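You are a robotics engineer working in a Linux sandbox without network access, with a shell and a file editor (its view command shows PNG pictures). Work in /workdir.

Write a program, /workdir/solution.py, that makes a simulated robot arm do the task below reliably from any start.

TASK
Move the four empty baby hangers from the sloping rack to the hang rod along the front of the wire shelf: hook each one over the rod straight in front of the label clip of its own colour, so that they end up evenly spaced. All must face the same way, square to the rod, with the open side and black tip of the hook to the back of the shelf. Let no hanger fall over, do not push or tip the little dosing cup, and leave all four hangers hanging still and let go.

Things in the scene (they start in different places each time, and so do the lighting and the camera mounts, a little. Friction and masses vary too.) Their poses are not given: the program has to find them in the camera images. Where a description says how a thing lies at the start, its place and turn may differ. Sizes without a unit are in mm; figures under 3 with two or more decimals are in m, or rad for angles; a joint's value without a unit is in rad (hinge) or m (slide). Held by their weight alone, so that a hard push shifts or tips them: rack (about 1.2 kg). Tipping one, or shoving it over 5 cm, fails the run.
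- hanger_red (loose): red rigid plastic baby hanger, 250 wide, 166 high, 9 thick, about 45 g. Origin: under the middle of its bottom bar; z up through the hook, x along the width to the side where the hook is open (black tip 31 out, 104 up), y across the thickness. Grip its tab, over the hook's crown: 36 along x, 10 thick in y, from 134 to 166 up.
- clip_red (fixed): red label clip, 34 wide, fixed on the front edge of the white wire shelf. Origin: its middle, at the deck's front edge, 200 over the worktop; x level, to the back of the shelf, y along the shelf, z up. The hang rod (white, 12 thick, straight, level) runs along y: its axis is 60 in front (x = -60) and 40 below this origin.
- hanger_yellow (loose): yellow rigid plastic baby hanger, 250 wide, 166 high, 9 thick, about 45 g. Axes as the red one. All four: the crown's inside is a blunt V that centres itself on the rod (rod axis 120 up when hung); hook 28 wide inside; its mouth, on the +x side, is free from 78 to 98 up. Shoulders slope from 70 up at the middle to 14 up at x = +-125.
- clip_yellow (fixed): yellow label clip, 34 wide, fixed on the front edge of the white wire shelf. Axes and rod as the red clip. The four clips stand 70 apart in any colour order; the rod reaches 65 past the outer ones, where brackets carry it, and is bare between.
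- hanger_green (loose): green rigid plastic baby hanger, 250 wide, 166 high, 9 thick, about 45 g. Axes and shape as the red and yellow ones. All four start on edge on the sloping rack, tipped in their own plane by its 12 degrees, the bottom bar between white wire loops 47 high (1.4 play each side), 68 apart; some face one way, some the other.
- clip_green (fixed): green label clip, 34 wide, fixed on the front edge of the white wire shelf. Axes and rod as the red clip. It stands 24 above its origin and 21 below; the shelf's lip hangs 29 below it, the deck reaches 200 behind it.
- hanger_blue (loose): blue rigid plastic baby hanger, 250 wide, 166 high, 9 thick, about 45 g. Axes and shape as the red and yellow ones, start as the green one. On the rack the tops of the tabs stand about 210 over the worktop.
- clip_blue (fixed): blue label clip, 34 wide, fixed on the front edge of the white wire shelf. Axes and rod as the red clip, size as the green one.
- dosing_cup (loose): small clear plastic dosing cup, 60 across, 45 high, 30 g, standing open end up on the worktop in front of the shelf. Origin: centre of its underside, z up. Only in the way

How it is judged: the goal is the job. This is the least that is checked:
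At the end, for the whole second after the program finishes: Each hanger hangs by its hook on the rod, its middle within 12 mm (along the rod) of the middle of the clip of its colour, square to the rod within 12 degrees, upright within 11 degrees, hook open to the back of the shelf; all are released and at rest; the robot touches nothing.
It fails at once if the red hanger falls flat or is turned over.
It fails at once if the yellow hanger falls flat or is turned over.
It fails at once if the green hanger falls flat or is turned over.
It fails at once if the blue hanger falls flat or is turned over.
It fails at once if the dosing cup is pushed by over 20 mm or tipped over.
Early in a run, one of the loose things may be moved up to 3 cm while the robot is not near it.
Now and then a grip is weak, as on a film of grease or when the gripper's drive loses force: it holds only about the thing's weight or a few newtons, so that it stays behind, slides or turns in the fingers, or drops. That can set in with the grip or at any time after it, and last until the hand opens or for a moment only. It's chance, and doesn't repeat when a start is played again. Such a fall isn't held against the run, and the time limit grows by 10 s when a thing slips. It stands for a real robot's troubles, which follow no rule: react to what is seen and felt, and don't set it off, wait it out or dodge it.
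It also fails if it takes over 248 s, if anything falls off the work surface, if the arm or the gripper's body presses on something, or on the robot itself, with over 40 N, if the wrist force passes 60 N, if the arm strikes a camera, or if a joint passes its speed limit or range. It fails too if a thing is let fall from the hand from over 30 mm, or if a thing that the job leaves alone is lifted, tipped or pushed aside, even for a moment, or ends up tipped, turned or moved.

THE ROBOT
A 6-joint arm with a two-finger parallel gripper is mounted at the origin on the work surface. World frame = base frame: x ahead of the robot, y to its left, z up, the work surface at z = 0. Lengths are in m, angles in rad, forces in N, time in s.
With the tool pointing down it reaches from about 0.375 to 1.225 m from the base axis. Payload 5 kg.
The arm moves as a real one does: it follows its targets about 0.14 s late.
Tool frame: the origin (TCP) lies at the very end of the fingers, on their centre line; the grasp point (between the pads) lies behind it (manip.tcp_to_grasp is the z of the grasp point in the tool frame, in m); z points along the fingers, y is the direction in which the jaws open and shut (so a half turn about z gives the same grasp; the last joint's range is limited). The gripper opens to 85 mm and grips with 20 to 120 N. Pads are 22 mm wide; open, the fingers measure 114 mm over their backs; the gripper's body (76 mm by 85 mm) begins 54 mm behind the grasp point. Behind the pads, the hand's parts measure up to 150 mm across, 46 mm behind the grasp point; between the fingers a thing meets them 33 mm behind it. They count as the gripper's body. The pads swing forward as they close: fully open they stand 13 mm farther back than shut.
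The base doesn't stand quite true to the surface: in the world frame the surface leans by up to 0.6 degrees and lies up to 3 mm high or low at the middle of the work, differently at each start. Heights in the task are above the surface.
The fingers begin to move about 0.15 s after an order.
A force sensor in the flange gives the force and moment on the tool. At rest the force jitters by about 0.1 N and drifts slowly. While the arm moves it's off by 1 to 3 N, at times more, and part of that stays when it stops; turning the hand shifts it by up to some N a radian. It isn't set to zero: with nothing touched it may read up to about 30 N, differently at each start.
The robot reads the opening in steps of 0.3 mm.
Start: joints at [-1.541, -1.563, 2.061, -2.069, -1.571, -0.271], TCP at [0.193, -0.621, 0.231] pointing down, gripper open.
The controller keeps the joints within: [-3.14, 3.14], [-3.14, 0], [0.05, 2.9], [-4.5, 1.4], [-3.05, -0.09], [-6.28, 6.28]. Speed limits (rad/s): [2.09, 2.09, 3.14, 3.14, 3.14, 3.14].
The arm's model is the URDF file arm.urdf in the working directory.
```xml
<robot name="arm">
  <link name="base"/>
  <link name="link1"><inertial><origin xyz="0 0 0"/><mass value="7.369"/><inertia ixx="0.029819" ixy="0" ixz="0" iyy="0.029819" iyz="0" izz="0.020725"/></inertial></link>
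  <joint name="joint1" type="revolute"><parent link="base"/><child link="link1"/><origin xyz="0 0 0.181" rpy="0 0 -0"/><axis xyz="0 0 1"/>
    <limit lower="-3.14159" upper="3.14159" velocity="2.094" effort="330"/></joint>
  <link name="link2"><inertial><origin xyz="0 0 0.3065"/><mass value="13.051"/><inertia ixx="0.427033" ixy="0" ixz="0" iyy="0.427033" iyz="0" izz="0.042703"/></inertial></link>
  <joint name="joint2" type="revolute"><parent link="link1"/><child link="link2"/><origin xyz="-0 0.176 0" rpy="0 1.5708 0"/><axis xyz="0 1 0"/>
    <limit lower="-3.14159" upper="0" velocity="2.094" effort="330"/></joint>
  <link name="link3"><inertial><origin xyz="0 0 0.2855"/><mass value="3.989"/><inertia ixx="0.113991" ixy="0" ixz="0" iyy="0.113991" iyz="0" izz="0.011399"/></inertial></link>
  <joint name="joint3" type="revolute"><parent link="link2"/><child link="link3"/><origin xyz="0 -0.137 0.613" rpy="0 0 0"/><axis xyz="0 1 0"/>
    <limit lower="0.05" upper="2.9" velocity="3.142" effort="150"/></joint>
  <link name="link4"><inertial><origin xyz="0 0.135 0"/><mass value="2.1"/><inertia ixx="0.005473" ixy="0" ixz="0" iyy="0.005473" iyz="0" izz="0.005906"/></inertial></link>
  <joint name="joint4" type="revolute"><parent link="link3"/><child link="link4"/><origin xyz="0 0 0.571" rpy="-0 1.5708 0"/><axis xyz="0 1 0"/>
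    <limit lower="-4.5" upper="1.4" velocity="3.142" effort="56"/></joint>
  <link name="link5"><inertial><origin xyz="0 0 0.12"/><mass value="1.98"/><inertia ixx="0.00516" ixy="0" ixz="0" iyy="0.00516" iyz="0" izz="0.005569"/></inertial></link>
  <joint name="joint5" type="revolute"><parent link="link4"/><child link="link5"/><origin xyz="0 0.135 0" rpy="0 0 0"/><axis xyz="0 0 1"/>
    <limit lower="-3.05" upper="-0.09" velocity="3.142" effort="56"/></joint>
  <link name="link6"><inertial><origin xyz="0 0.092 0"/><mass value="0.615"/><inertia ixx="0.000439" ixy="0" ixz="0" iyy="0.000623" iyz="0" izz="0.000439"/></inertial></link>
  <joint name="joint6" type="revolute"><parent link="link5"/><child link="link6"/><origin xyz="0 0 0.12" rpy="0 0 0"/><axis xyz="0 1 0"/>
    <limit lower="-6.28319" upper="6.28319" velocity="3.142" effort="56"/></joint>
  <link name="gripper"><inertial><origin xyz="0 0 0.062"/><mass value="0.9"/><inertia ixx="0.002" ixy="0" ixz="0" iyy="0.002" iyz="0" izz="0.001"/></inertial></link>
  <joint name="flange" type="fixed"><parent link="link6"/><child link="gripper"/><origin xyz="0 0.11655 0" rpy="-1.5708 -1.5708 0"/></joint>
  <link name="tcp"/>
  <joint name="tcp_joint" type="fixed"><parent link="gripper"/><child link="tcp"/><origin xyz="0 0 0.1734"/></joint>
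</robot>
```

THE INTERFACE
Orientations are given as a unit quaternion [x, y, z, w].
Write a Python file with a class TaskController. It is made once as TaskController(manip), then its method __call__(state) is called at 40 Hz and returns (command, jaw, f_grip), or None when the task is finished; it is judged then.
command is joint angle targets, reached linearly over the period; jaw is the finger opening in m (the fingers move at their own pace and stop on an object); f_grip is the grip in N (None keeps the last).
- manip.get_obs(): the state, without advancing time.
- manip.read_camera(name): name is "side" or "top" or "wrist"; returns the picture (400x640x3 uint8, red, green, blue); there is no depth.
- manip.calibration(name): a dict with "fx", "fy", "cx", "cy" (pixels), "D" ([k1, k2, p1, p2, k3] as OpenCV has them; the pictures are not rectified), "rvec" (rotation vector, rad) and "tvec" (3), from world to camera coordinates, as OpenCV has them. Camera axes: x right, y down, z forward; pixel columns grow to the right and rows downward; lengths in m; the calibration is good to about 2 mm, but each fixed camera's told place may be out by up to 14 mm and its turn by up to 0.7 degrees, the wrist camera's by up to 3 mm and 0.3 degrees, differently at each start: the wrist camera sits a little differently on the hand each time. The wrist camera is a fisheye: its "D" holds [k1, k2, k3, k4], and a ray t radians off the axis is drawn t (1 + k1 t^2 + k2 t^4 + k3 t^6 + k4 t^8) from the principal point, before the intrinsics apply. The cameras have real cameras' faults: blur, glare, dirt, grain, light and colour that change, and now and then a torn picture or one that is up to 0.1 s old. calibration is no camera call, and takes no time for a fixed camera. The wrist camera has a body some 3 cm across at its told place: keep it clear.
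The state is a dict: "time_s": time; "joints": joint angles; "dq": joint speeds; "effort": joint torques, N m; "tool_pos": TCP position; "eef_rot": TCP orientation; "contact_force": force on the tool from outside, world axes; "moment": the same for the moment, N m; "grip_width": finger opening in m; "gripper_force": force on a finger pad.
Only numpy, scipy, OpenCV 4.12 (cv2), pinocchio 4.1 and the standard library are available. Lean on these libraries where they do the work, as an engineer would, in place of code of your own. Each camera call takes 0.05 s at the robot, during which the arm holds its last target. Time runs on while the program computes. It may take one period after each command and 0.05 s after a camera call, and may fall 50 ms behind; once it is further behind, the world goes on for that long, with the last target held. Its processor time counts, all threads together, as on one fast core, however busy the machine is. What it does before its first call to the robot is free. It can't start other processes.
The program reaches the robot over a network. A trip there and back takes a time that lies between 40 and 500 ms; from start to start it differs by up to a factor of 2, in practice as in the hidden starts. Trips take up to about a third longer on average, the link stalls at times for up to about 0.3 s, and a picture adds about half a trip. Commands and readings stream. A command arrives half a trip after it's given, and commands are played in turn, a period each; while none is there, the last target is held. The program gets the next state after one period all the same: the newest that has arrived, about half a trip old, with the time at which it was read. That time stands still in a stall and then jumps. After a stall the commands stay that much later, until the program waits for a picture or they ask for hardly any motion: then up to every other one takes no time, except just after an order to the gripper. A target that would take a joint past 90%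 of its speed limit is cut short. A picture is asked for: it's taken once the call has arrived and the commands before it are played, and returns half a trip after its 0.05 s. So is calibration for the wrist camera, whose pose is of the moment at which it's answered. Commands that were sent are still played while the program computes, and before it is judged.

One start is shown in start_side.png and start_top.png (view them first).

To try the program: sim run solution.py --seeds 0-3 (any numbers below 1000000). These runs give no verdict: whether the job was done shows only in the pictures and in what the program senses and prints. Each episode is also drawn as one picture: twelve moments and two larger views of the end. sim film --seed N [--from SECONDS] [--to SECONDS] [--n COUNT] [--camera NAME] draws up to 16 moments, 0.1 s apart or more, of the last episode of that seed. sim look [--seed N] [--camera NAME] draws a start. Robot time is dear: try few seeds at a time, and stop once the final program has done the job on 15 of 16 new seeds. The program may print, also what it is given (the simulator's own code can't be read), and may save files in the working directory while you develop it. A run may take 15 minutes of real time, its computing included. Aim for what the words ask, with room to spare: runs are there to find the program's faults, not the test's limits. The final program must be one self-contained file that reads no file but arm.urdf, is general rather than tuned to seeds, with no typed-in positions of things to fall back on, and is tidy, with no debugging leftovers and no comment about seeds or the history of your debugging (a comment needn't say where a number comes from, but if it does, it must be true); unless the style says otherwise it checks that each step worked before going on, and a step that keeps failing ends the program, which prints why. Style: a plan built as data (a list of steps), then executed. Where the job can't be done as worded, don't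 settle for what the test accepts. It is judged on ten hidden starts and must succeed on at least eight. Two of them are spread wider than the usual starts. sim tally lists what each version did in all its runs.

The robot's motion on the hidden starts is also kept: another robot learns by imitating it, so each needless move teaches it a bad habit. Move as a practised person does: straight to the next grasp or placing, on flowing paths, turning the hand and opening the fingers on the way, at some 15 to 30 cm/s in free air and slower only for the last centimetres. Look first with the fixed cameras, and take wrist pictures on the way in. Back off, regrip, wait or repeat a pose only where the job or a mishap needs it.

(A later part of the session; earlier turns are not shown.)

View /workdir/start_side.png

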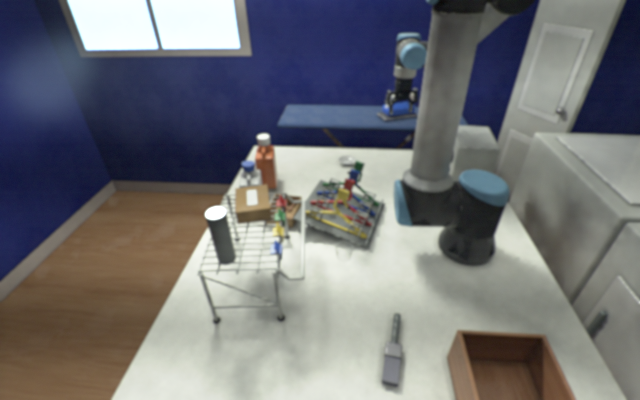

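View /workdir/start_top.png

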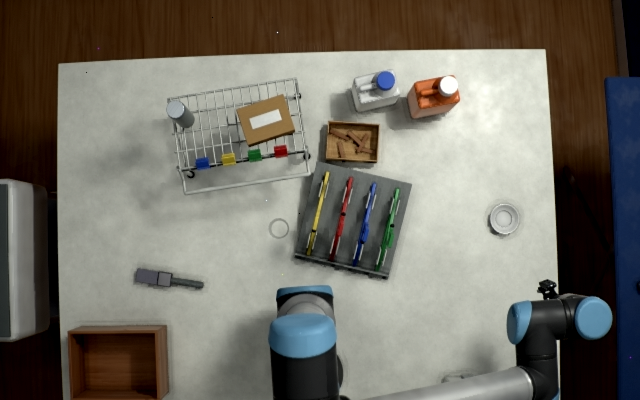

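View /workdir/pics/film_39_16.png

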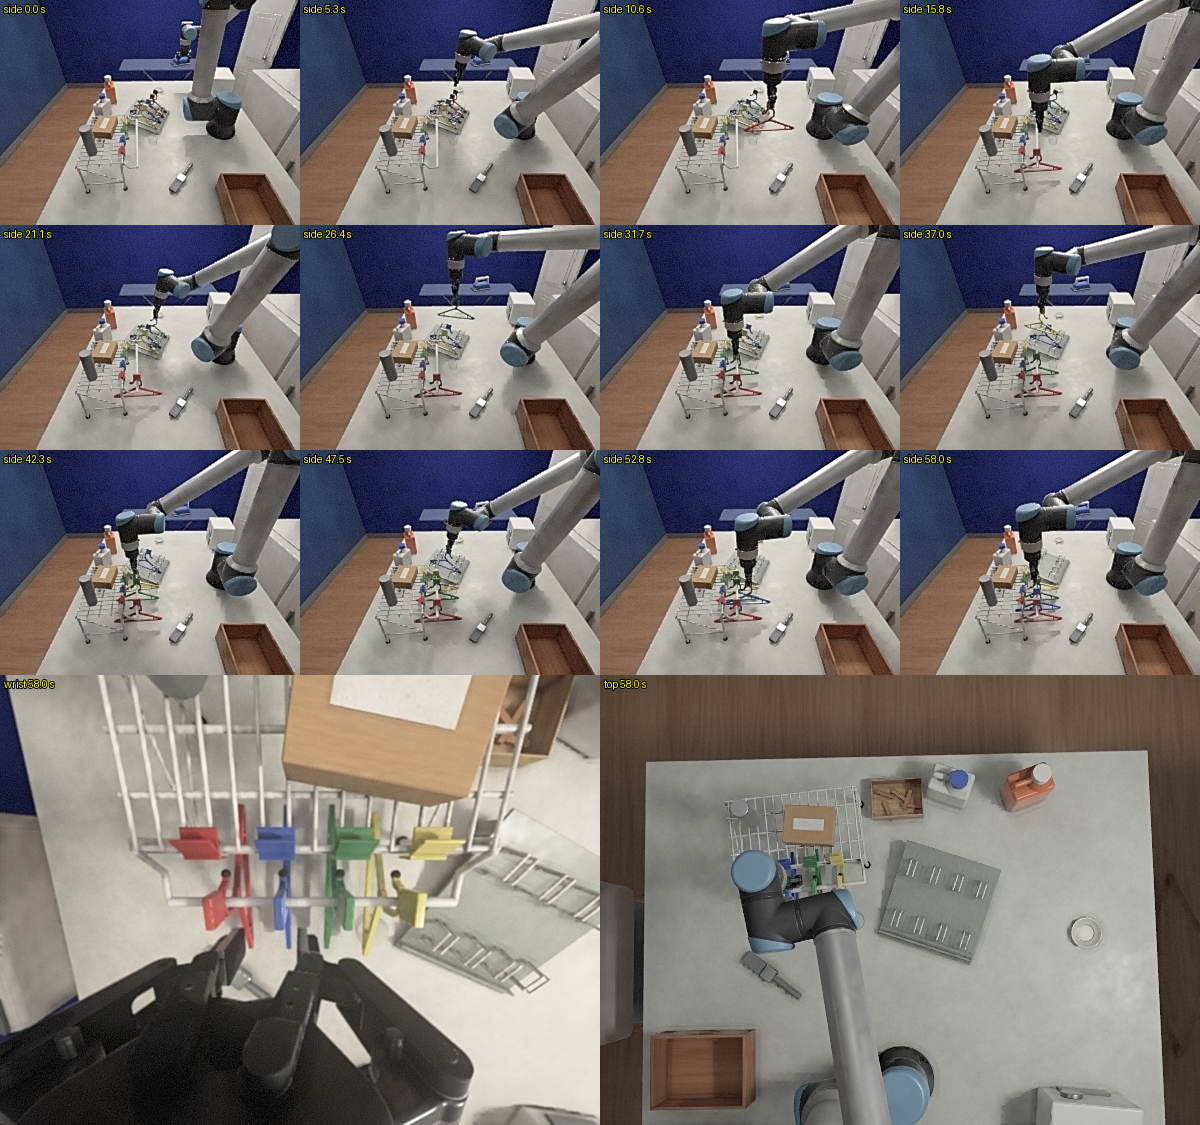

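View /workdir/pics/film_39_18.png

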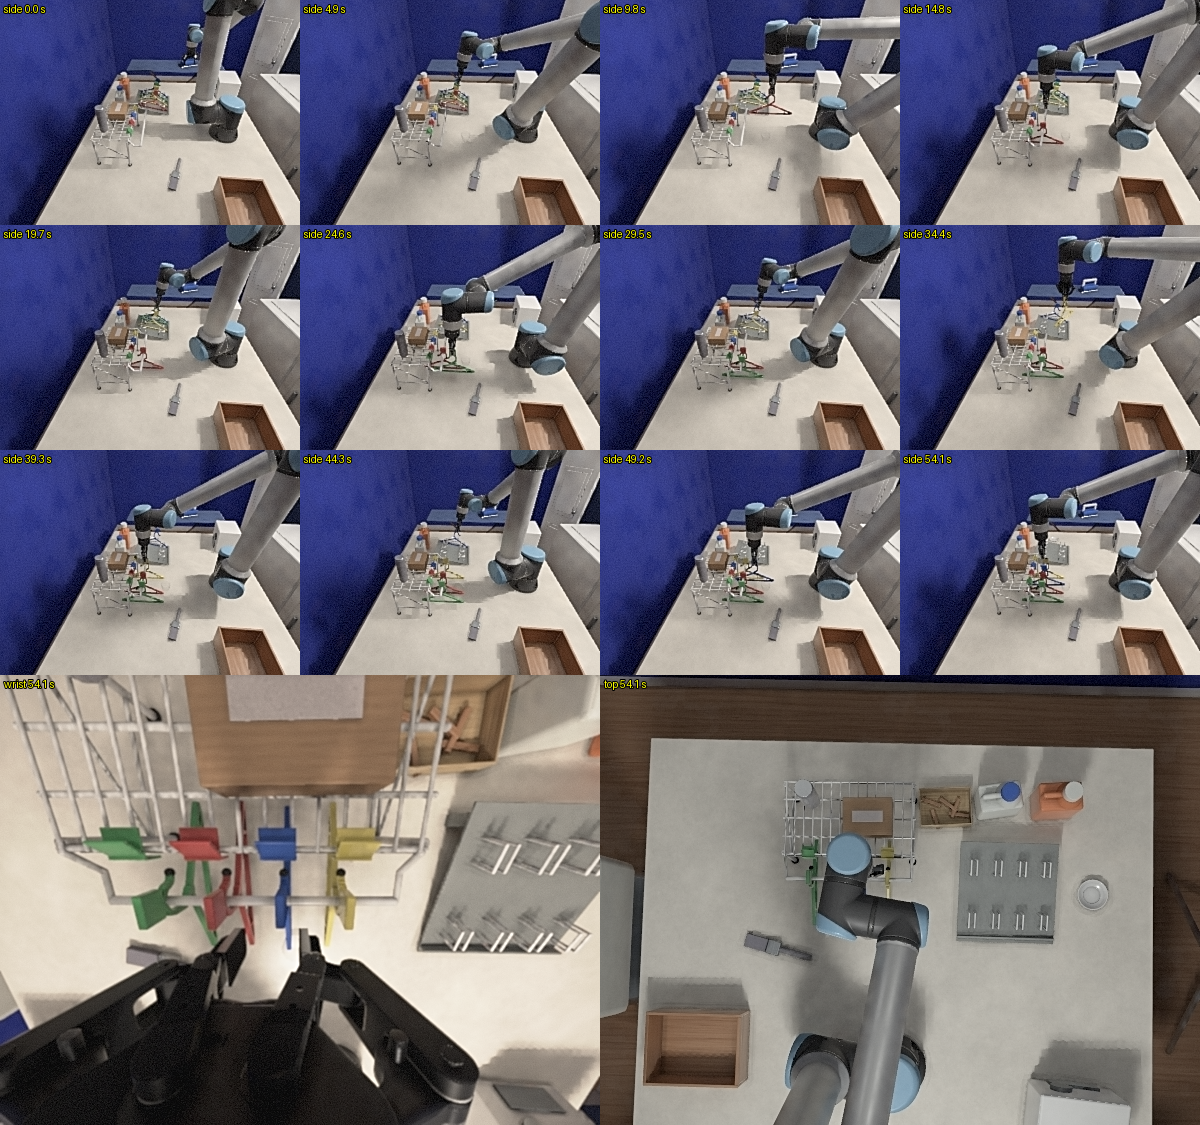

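```bash
cd /workdir && sim run solution.py --seeds 20-25
```

```text
seed 20: ran (59.38 s, 0.88 s of it while the program computed)
  peaks (forces smoothed over 0.04 s; joint_speed as a share of its limit): {'wrist_N': 2.37, 'joint_speed': 0.7}
  printed:
    Step carry green failed: the grip went slack as it lifted.
    The green hanger hangs +2 mm from its clip, turned -1 and tilted +1 degrees.
    The red hanger hangs +2 mm from its clip, turned -0 and tilted +1 degrees.
    The blue hanger hangs +2 mm from its clip, turned -0 and tilted +1 degrees.
    The yellow hanger hangs +1 mm from its clip, turned -0 and tilted -0 degrees.
    All four hangers hang on the rod.
seed 21: ran (55.11 s, 0.82 s of it while the program computed)
  peaks (forces smoothed over 0.04 s; joint_speed as a share of its limit): {'wrist_N': 4.05, 'joint_speed': 0.73}
  printed:
    The cup is under the red hanger's place: its bar will rest on the rim.
    The red hanger hangs +3 mm from its clip, turned +0 and tilted +4 degrees.
    Step carry green failed: the grip went slack as it lifted.
    The green hanger hangs +2 mm from its clip, turned +0 and tilted +2 degrees.
    The blue hanger hangs -2 mm from its clip, turned +0 and tilted +3 degrees.
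    The yellow hanger hangs +2 mm from its clip, turned +1 and tilted -1 degrees.
    All four hangers hang on the rod.
seed 22: ran (59.61 s, 0.85 s of it while the program computed)
  peaks (forces smoothed over 0.04 s; joint_speed as a share of its limit): {'wrist_N': 2.22, 'joint_speed': 0.72}
  printed:
    The red hanger hangs +3 mm from its clip, turned +0 and tilted +1 degrees.
    The yellow hanger hangs +2 mm from its clip, turned +0 and tilted +1 degrees.
    The green hanger hangs +3 mm from its clip, turned -0 and tilted +0 degrees.
    The blue hanger hangs +1 mm from its clip, turned -0 and tilted -1 degrees.
    All four hangers hang on the rod.
seed 23: ran (48.52 s, 0.92 s of it while the program computed)
  peaks (forces smoothed over 0.04 s; joint_speed as a share of its limit): {'wrist_N': 2.18, 'joint_speed': 0.68}
  printed:
    The red hanger hangs +1 mm from its clip, turned -0 and tilted +0 degrees.
    The green hanger hangs +1 mm from its clip, turned +1 and tilted +1 degrees.
    The blue hanger hangs +1 mm from its clip, turned +0 and tilted +1 degrees.
    The yellow hanger hangs +2 mm from its clip, turned +1 and tilted +0 degrees.
    All four hangers hang on the rod.
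seed 24: ran (55.56 s, 0.95 s of it while the program computed)
  peaks (forces smoothed over 0.04 s; joint_speed as a share of its limit): {'wrist_N': 1.84, 'joint_speed': 0.74}
  printed:
    The red hanger hangs +3 mm from its clip, turned -0 and tilted +0 degrees.
    The green hanger hangs +3 mm from its clip, turned +0 and tilted +1 degrees.
    The cup is under the blue hanger's place: its bar will rest on the rim.
    The blue hanger hangs +2 mm from its clip, turned +0 and tilted +3 degrees.
    The yellow hanger hangs +1 mm from its clip, turned +0 and tilted -1 degrees.
    All four hangers hang on the rod.
seed 25: ran (52.93 s, 0.82 s of it while the program computed)
  peaks (forces smoothed over 0.04 s; joint_speed as a share of its limit): {'wrist_N': 2.5, 'joint_speed': 0.67}
  printed:
    The green hanger hangs +1 mm from its clip, turned +0 and tilted +1 degrees.
    The red hanger hangs +2 mm from its clip, turned +0 and tilted +1 degrees.
    The blue hanger hangs +1 mm from its clip, turned +1 and tilted +2 degrees.
    The yellow hanger hangs +2 mm from its clip, turned +1 and tilted -0 degrees.
    All four hangers hang on the rod.
seed 20 drawn, picture: /workdir/pics/film_45_20.png
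seed 21 drawn, picture: /workdir/pics/film_45_21.png
seed 22 drawn, picture: /workdir/pics/film_45_22.png
seed 23 drawn, picture: /workdir/pics/film_45_23.png
seed 24 drawn, picture: /workdir/pics/film_45_24.png
seed 25 drawn, picture: /workdir/pics/film_45_25.png
6 run
```

```bash
cd /workdir && export OMP_NUM_THREADS=1 OPENBLAS_NUM_THREADS=1; cat > gf.py <<'E'
import pickle,glob,sys,numpy as np
np.set_printoptions(precision=0,suppress=True,linewidth=250)
for fn in sorted(glob.glob('data/r_*'))[int(sys.argv[1]):]:
    S=pickle.load(open(fn,'rb'))['st']
    for i in range(1,len(S)-1):
        if S[i][1] is not None and S[i][1][1]==0 and S[i-1][1][1]>0 and S[i][1][2]<30:
            j=next((k for k in range(i,len(S)) if S[k][0]['gripper_force']>2),None)
            if j is None:continue
            e=next((k for k in range(j,len(S)) if S[k][1] is None or S[k][1][1]>0),len(S))
            f=np.array([s[0]['gripper_force'] for s in S[j:e]])
            print(fn[7:15],'%5.1f'%S[j][0]['time_s'],len(f),'min %.0f'%f[4:].min() if len(f)>4 else '',' '.join('%2.0f'%x for x in f[:32]))
E
python3 gf.py 8
```

View /workdir/pics/film_45_21.png

```text
15117661   7.7 199 min 27 27 27 27 27 27 27 27 27 27 27 27 27 27 27 27 27 27 27 27 27 27 27 27 27 27 27 27 27 27 27 27 27
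15117661  18.9 224 min 27  9 27 27 27 27 27 27 27 27 27 27 27 27 27 27 27 27 27 27 27 27 27 27 27 27 27 27 27 27 27 27 27
15117661  30.8 245 min 27  9 27 27 27 27 27 27 27 27 27 27 27 27 27 27 27 27 27 27 27 27 27 27 27 27 27 27 27 27 27 27 27
15117661  43.4 241 min 27 27 27 27 27 27 27 27 27 27 27 27 27 27 27 27 27 27 27 27 27 27 27 27 27 27 27 27 27 27 27 27 27
15273227   6.8 221 min 27  8 27 27 27 27 27 27 27 27 27 27 27 27 27 27 27 27 27 27 27 27 27 27 27 27 27 27 27 27 27 27 27
15273227  18.9 230 min 27 27 27 27 27 27 27 27 27 27 27 27 27 27 27 27 27 27 27 27 27 27 27 27 27 27 27 27 27 27 27 27 27
15273227  30.9 257 min 27 27 27 27 27 27 27 27 27 27 27 27 27 27 27 27 27 27 27 27 27 27 27 27 27 27 27 27 27 27 27 27 27
15273227  43.8 235 min 26  8 26 27 27 27 27 27 27 27 27 27 27 27 27 27 27 26 26 26 26 26 26 26 26 26 26 26 26 26 26 26 26
15277181   7.3 238 min 28 28 28 28 28 28 28 28 28 28 28 28 28 28 28 28 28 28 28 28 28 28 28 28 28 28 28 28 28 28 28 28 28
15277181  20.4 220 min 28 10 28 28 28 28 28 28 28 28 28 28 28 28 28 28 28 28 28 28 28 28 28 28 28 28 28 28 28 28 28 28 28
15277181  32.8 263 min 6 28 28 28 28 28 28 28 28 28 28 28 28 28 28 28 28 28 28 28 28 28 28 28 28 28 28 28 28 28 28 28 28
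15277181  46.8 246 min 26 26 26 27 27 27 27 27 27 27 27 27 27 27 27 27 27 27 27 27 27 26 26 26 26 26 26 26 26 26 26 26 26
15279522   6.8 232 min 28 28 28 28 28 28 28 28 28 28 28 28 28 28 28 28 28 28 28 28 28 28 28 28 28 28 28 28 28 28 28 28 28
15279522  18.8 228 min 28 28 28 28 28 28 28 28 28 28 28 28 28 28 28 28 28 28 28 28 28 28 28 28 28 28 28 28 28 28 28 28 28
15279522  30.0 259 min 28 29 28 28 28 28 28 28 28 28 28 28 28 28 28 28 28 28 28 28 28 28 28 28 28 28 28 28 28 28 28 28 28
15279522  42.5 247 min 27  9 28 28 28 28 28 28 28 28 28 28 28 28 28 28 28 27 27 27 27 27 27 27 27 27 27 27 27 27 27 27 27
15284999   6.9 195 min 27 28 27 27 27 27 27 27 27 27 27 27 27 27 27 27 27 27 27 27 27 27 27 27 27 27 27 27 27 27 27 27 27
15284999  17.4 229 min 27 27 27 27 27 27 27 27 27 27 27 27 27 27 27 27 27 27 27 27 27 27 27 27 27 27 27 27 27 27 27 27 27
15284999  29.5 81 min 0 27 27 27 27 27 27 27 27 27 27 26 18  7  2  2  2  2  2  2  2  2  2  2  2  1  1  1  1  1  1  1  1
15284999  35.7 261 min 26  8 26 27 27 27 27 27 27 27 27 27 27 27 27 27 27 27 27 27 27 27 27 27 27 27 26 26 26 26 26 26 26
15284999  48.2 240 min 27 27 27 27 27 27 27 27 27 27 27 27 27 27 27 27 27 27 27 27 27 27 27 27 27 27 27 27 27 27 27 27 27
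15333607   7.2 225 min 26 27 27 27 27 27 27 27 27 27 27 27 27 27 27 27 27 27 27 27 27 27 27 27 27 27 27 27 27 27 27 27 27
15333607  20.2 253 min 27 27 27 27 27 27 27 27 27 27 27 27 27 27 27 27 27 27 27 27 27 27 27 27 27 27 27 27 27 27 27 27 27
15333607  33.3 262 min 27 27 27 27 27 27 27 27 27 27 27 27 27 27 27 27 27 27 27 27 27 27 27 27 27 27 27 27 27 27 27 27 27
15333607  46.6 252 min 27 27 27 27 27 27 27 27 27 27 27 27 27 27 27 27 27 27 27 27 27 27 27 27 27 27 27 27 27 27 27 27 27
15337346   6.8 209 min 28 10 28 28 28 28 28 28 28 28 28 28 28 28 28 28 28 28 28 28 28 28 28 28 28 28 28 28 28 28 28 28 28
15337346  18.4 206 min 28 10 28 28 28 28 28 28 28 28 28 28 28 28 28 28 28 28 28 28 28 28 28 28 28 28 28 28 28 28 28 28 28
15337346  28.7 260 min 28 28 28 28 28 28 28 28 28 28 28 28 28 28 28 28 28 28 28 28 28 28 28 28 28 28 28 28 28 28 28 28 28
15337346  41.3 239 min 27 27 27 27 27 27 27 27 27 27 27 27 27 27 27 27 27 27 27 27 27 27 27 27 27 27 27 27 27 27 27 27 27
15347218   6.9 86 min 0 29 29 29 29 29 29 29 29 29 29 25 11  4  2  2  1  1  1  1  1  1  1  1  1  1  1  1  1  1  1  1  1
15347218  13.9 210 min 27 27 27 27 27 27 27 27 27 27 27 27 27 27 27 27 27 27 27 27 27 27 27 27 27 27 27 27 27 27 27 27 27
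15347218  25.4 219 min 27  9 27 27 27 27 27 27 27 27 27 27 27 27 27 27 27 27 27 27 27 27 27 27 27 27 27 27 27 27 27 27 27
15347218  36.6 251 min 26 28 28 28 28 28 28 28 28 28 28 28 28 28 28 28 28 28 28 28 28 28 28 28 28 28 28 28 28 28 28 28 28
15347218  48.9 246 min 27  9 27 27 27 27 27 27 27 27 27 27 27 27 27 27 27 27 27 27 27 27 27 27 27 27 27 27 27 27 27 27 27
15429161   6.8 256 min 0  8 27 27 27 27 27 27 27 27 27 27 27 27 27 27 27 27 27 27 27 27 27 27 27 27 27 27 27 27 27 27 27
15665916   6.8 96 min 0 27 27 27 27 27 27 27 27 27 27 27 27 27 27 27 27 27 27 27 27 27 27 27 27 27 27 27 27 27 27 27 27
15665916  22.0 230 min 27  8 27 27 27 27 27 27 27 27 27 27 27 27 27 27 27 27 27 27 27 27 27 27 27 27 27 27 27 27 27 27 27
15665916  42.2 258 min 27 27 27 27 27 27 27 27 27 27 27 27 27 27 27 27 27 27 27 27 27 27 27 27 27 27 27 27 27 27 27 27 27
15665916  63.6 258 min 27 27 27 27 27 27 27 27 27 27 27 27 27 27 27 27 27 27 27 27 27 27 27 27 27 27 27 27 27 27 27 27 27
15765971   6.3 101 min 0 28 28 28 28 28 28 28 28 28 28 28 28 28 28 28 28 28 28 28 28 28 28 28 28 28 28 28 28 28 28 28 28
15765971  35.9 222 min 26 27 27 27 27 27 27 27 27 27 27 27 27 27 27 27 27 27 27 26 26 26 26 26 26 26 26 26 27 27 27 27 27
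15765971  47.8 223 min 27 27 28 28 28 28 28 28 28 28 28 28 28 28 28 27 27 27 27 27 27 27 27 27 27 27 27 27 27 27 27 27 27
15765971  59.5 257 min 28 11 28 28 28 28 28 28 28 28 28 28 28 28 28 28 28 28 28 28 28 28 28 28 28 28 28 28 28 28 28 28 28
15765971  72.1 246 min 28 12 29 29 29 29 29 29 29 29 29 29 29 29 29 29 29 28 28 28 28 28 28 28 28 28 28 28 28 28 28 28 28
15866860   6.4 208 min 28 28 29 29 29 29 29 29 29 29 29 29 29 29 29 29 29 29 29 29 29 29 29 29 29 29 29 29 29 29 29 29 29
15866860  17.8 226 min 27 28 28 28 28 28 28 28 28 28 28 28 28 28 28 28 28 28 28 28 28 28 28 28 28 28 28 28 28 28 28 28 28
15866860  30.0 140 min 0  9 28 28 28 28 28 28 28 28 28 28 28 28 28 28 28 28 28 28 28 28 28 28 28 28 28 28 28 28 28 28 28
15866860  59.6 199 min 17 28 28 28 28 28 28 28 28 28 28 21 19 17 17 17 17 17 17 17 17 17 17 17 17 17 17 17 17 17 17 17 17
15866860  71.0 15 min 2 10 28 28 28 28 28 28 28 28 28 25  7  3  2  2
15866860  74.9 257 min 25 15 25 25 25 25 25 25 25 25 25 25 25 25 25 25 25 25 25 25 25 25 25 25 25 25 25 25 25 25 25 25 25
15967441   6.1 247 min 27 27 27 27 27 27 27 27 27 27 27 27 27 27 27 27 27 27 27 27 27 27 27 27 27 27 27 27 27 27 27 27 27
15967441  19.1 78 min 0  8 27 27 27 27 27 27 27 27 27 27 27 27 27 27 27 27 27 27 27 27 27 27 27 27 27 27 27 27 27 27 27
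15967441  31.0 15 min 4 26 27 27 27 27 27 27 27 27 27 26  5  5  4  4
15967441  34.7 258 min 27 27 27 27 27 27 27 27 27 27 27 27 27 27 27 27 27 27 27 27 27 27 27 27 27 27 27 27 27 27 27 27 27
15967441  54.0 262 min 27 27 27 27 27 27 27 27 27 27 27 27 27 27 27 27 27 27 27 27 27 27 27 27 27 27 27 27 27 27 27 27 27
16057800   7.0 195 min 21 10 27 27 27 27 27 27 27 27 27 27 27 27 27 27 27 27 24 22 22 22 22 22 22 21 21 21 21 21 21 21 21
16057800  17.7 229 min 27  9 27 27 27 27 27 27 27 27 27 27 27 27 27 27 27 27 27 27 27 27 27 27 27 27 27 27 27 27 27 27 27
16057800  29.1 247 min 27  9 27 27 27 27 27 27 27 27 27 27 27 27 27 27 27 27 27 27 27 27 27 27 27 27 27 27 27 27 27 27 27
16057800  40.7 167 min 0  9 27 27 27 27 27 27 27 27 27 27 27 27 27 27 27 27 27 27 27 27 27 27 27 27 27 27 27 27 27 27 27
16057800  74.2 202 min 19 28 28 28 28 28 28 28 28 28 28 28 28 28 24 21 20 19 19 19 19 19 19 19 19 19 19 19 19 19 19 19 19
16163127   6.3 457 min 22  8 22 22 22 22 22 22 22 22 22 22 22 22 22 22 22 22 22 22 22 22 22 22 22 22 22 22 22 22 22 22 22
16163127  24.5 205 min 22 22 22 22 22 22 22 22 22 22 22 22 22 22 22 22 22 22 22 22 22 22 22 22 22 22 22 22 22 22 22 22 22
16163127  34.9 234 min 22  8 22 22 22 22 22 22 22 22 22 22 22 22 22 22 22 22 22 22 22 22 22 22 22 22 22 22 22 22 22 22 22
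16163127  46.7 267 min 23 23 23 23 23 23 23 23 23 23 23 23 23 23 23 23 23 23 23 23 23 23 23 23 23 23 23 23 23 23 23 23 23
16163127  59.3 221 min 24 24 24 24 24 24 24 24 24 24 24 24 24 24 24 24 24 24 24 24 24 24 24 24 24 24 24 24 24 24 24 24 24
```

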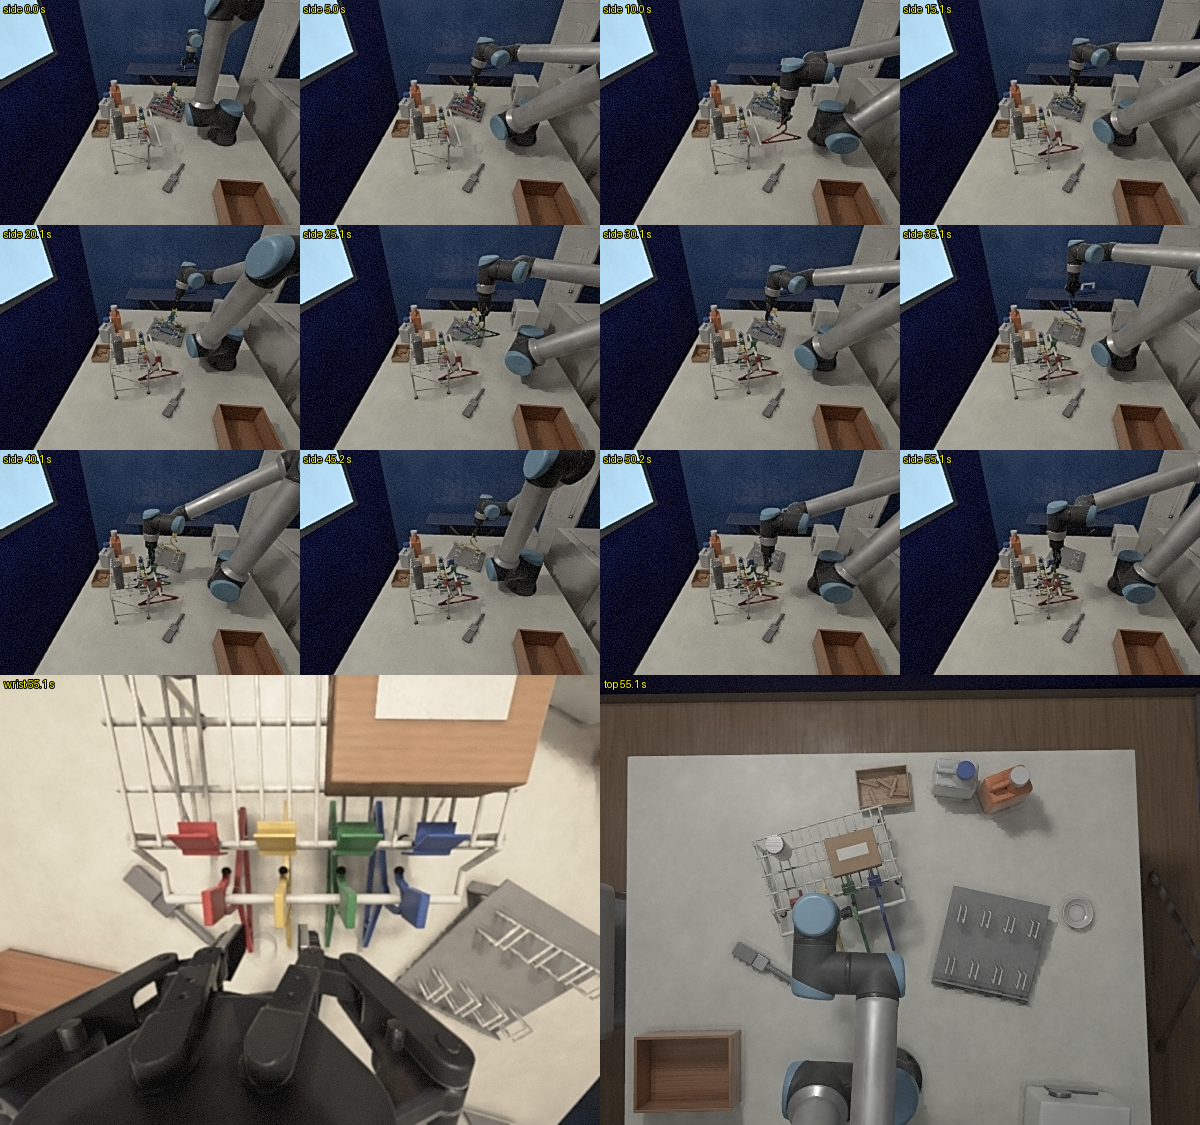

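```bash
cd /workdir && sim run solution.py --seeds 26-31
```

```text
seed 26: ran (52.37 s, 0.92 s of it while the program computed)
  peaks (forces smoothed over 0.04 s; joint_speed as a share of its limit): {'wrist_N': 2.41, 'joint_speed': 0.67}
  printed:
    The red hanger hangs -1 mm from its clip, turned +0 and tilted +1 degrees.
    The green hanger hangs +1 mm from its clip, turned +0 and tilted +1 degrees.
    The blue hanger hangs +0 mm from its clip, turned +0 and tilted +0 degrees.
    The yellow hanger hangs +2 mm from its clip, turned -1 and tilted -0 degrees.
    All four hangers hang on the rod.
seed 27: ran (55.83 s, 0.92 s of it while the program computed)
  peaks (forces smoothed over 0.04 s; joint_speed as a share of its limit): {'wrist_N': 2.3, 'joint_speed': 0.74}
  printed:
    The green hanger hangs +1 mm from its clip, turned -0 and tilted +0 degrees.
    The red hanger hangs +2 mm from its clip, turned -0 and tilted -0 degrees.
    Step carry blue failed: the grip went slack as it lifted.
    The blue hanger hangs +1 mm from its clip, turned -0 and tilted +1 degrees.
    The yellow hanger hangs +1 mm from its clip, turned -0 and tilted -1 degrees.
    All four hangers hang on the rod.
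seed 28: stopped at 26.58 s: the force at the wrist passed 60 N (26.58 s, 0.79 s of it while the program computed)
  peaks (forces smoothed over 0.04 s; joint_speed as a share of its limit): {'wrist_N': 60.05, 'joint_speed': 0.63}
  printed:
    The red hanger hangs +2 mm from its clip, turned -0 and tilted -0 degrees.
seed 29: ran (56.08 s, 0.79 s of it while the program computed)
  peaks (forces smoothed over 0.04 s; joint_speed as a share of its limit): {'wrist_N': 2.66, 'joint_speed': 0.78}
  printed:
    The green hanger hangs +1 mm from its clip, turned +0 and tilted +1 degrees.
    The red hanger hangs +3 mm from its clip, turned -0 and tilted +2 degrees.
    The yellow hanger hangs +1 mm from its clip, turned +0 and tilted +2 degrees.
    The blue hanger hangs +2 mm from its clip, turned -0 and tilted -1 degrees.
    All four hangers hang on the rod.
seed 30: ran (51.73 s, 0.91 s of it while the program computed)
  peaks (forces smoothed over 0.04 s; joint_speed as a share of its limit): {'wrist_N': 2.31, 'joint_speed': 0.7}
  printed:
    The red hanger hangs +1 mm from its clip, turned +0 and tilted +1 degrees.
    The green hanger hangs +0 mm from its clip, turned +0 and tilted +1 degrees.
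    The yellow hanger hangs +1 mm from its clip, turned +0 and tilted +1 degrees.
    The cup is under the blue hanger's place: its bar will rest on the rim.
    The blue hanger hangs +2 mm from its clip, turned -1 and tilted +2 degrees.
    All four hangers hang on the rod.
seed 31: ran (51.54 s, 0.88 s of it while the program computed)
  peaks (forces smoothed over 0.04 s; joint_speed as a share of its limit): {'wrist_N': 2.63, 'joint_speed': 0.68}
  printed:
    The red hanger hangs +3 mm from its clip, turned +1 and tilted +0 degrees.
    The green hanger hangs +2 mm from its clip, turned -0 and tilted -1 degrees.
    The blue hanger hangs +2 mm from its clip, turned +0 and tilted +0 degrees.
    The yellow hanger hangs +1 mm from its clip, turned +0 and tilted -1 degrees.
    All four hangers hang on the rod.
seed 26 drawn, picture: /workdir/pics/film_51_26.png
seed 27 drawn, picture: /workdir/pics/film_51_27.png
seed 28 drawn, picture: /workdir/pics/film_51_28.png
seed 29 drawn, picture: /workdir/pics/film_51_29.png
seed 30 drawn, picture: /workdir/pics/film_51_30.png
seed 31 drawn, picture: /workdir/pics/film_51_31.png
6 run
```

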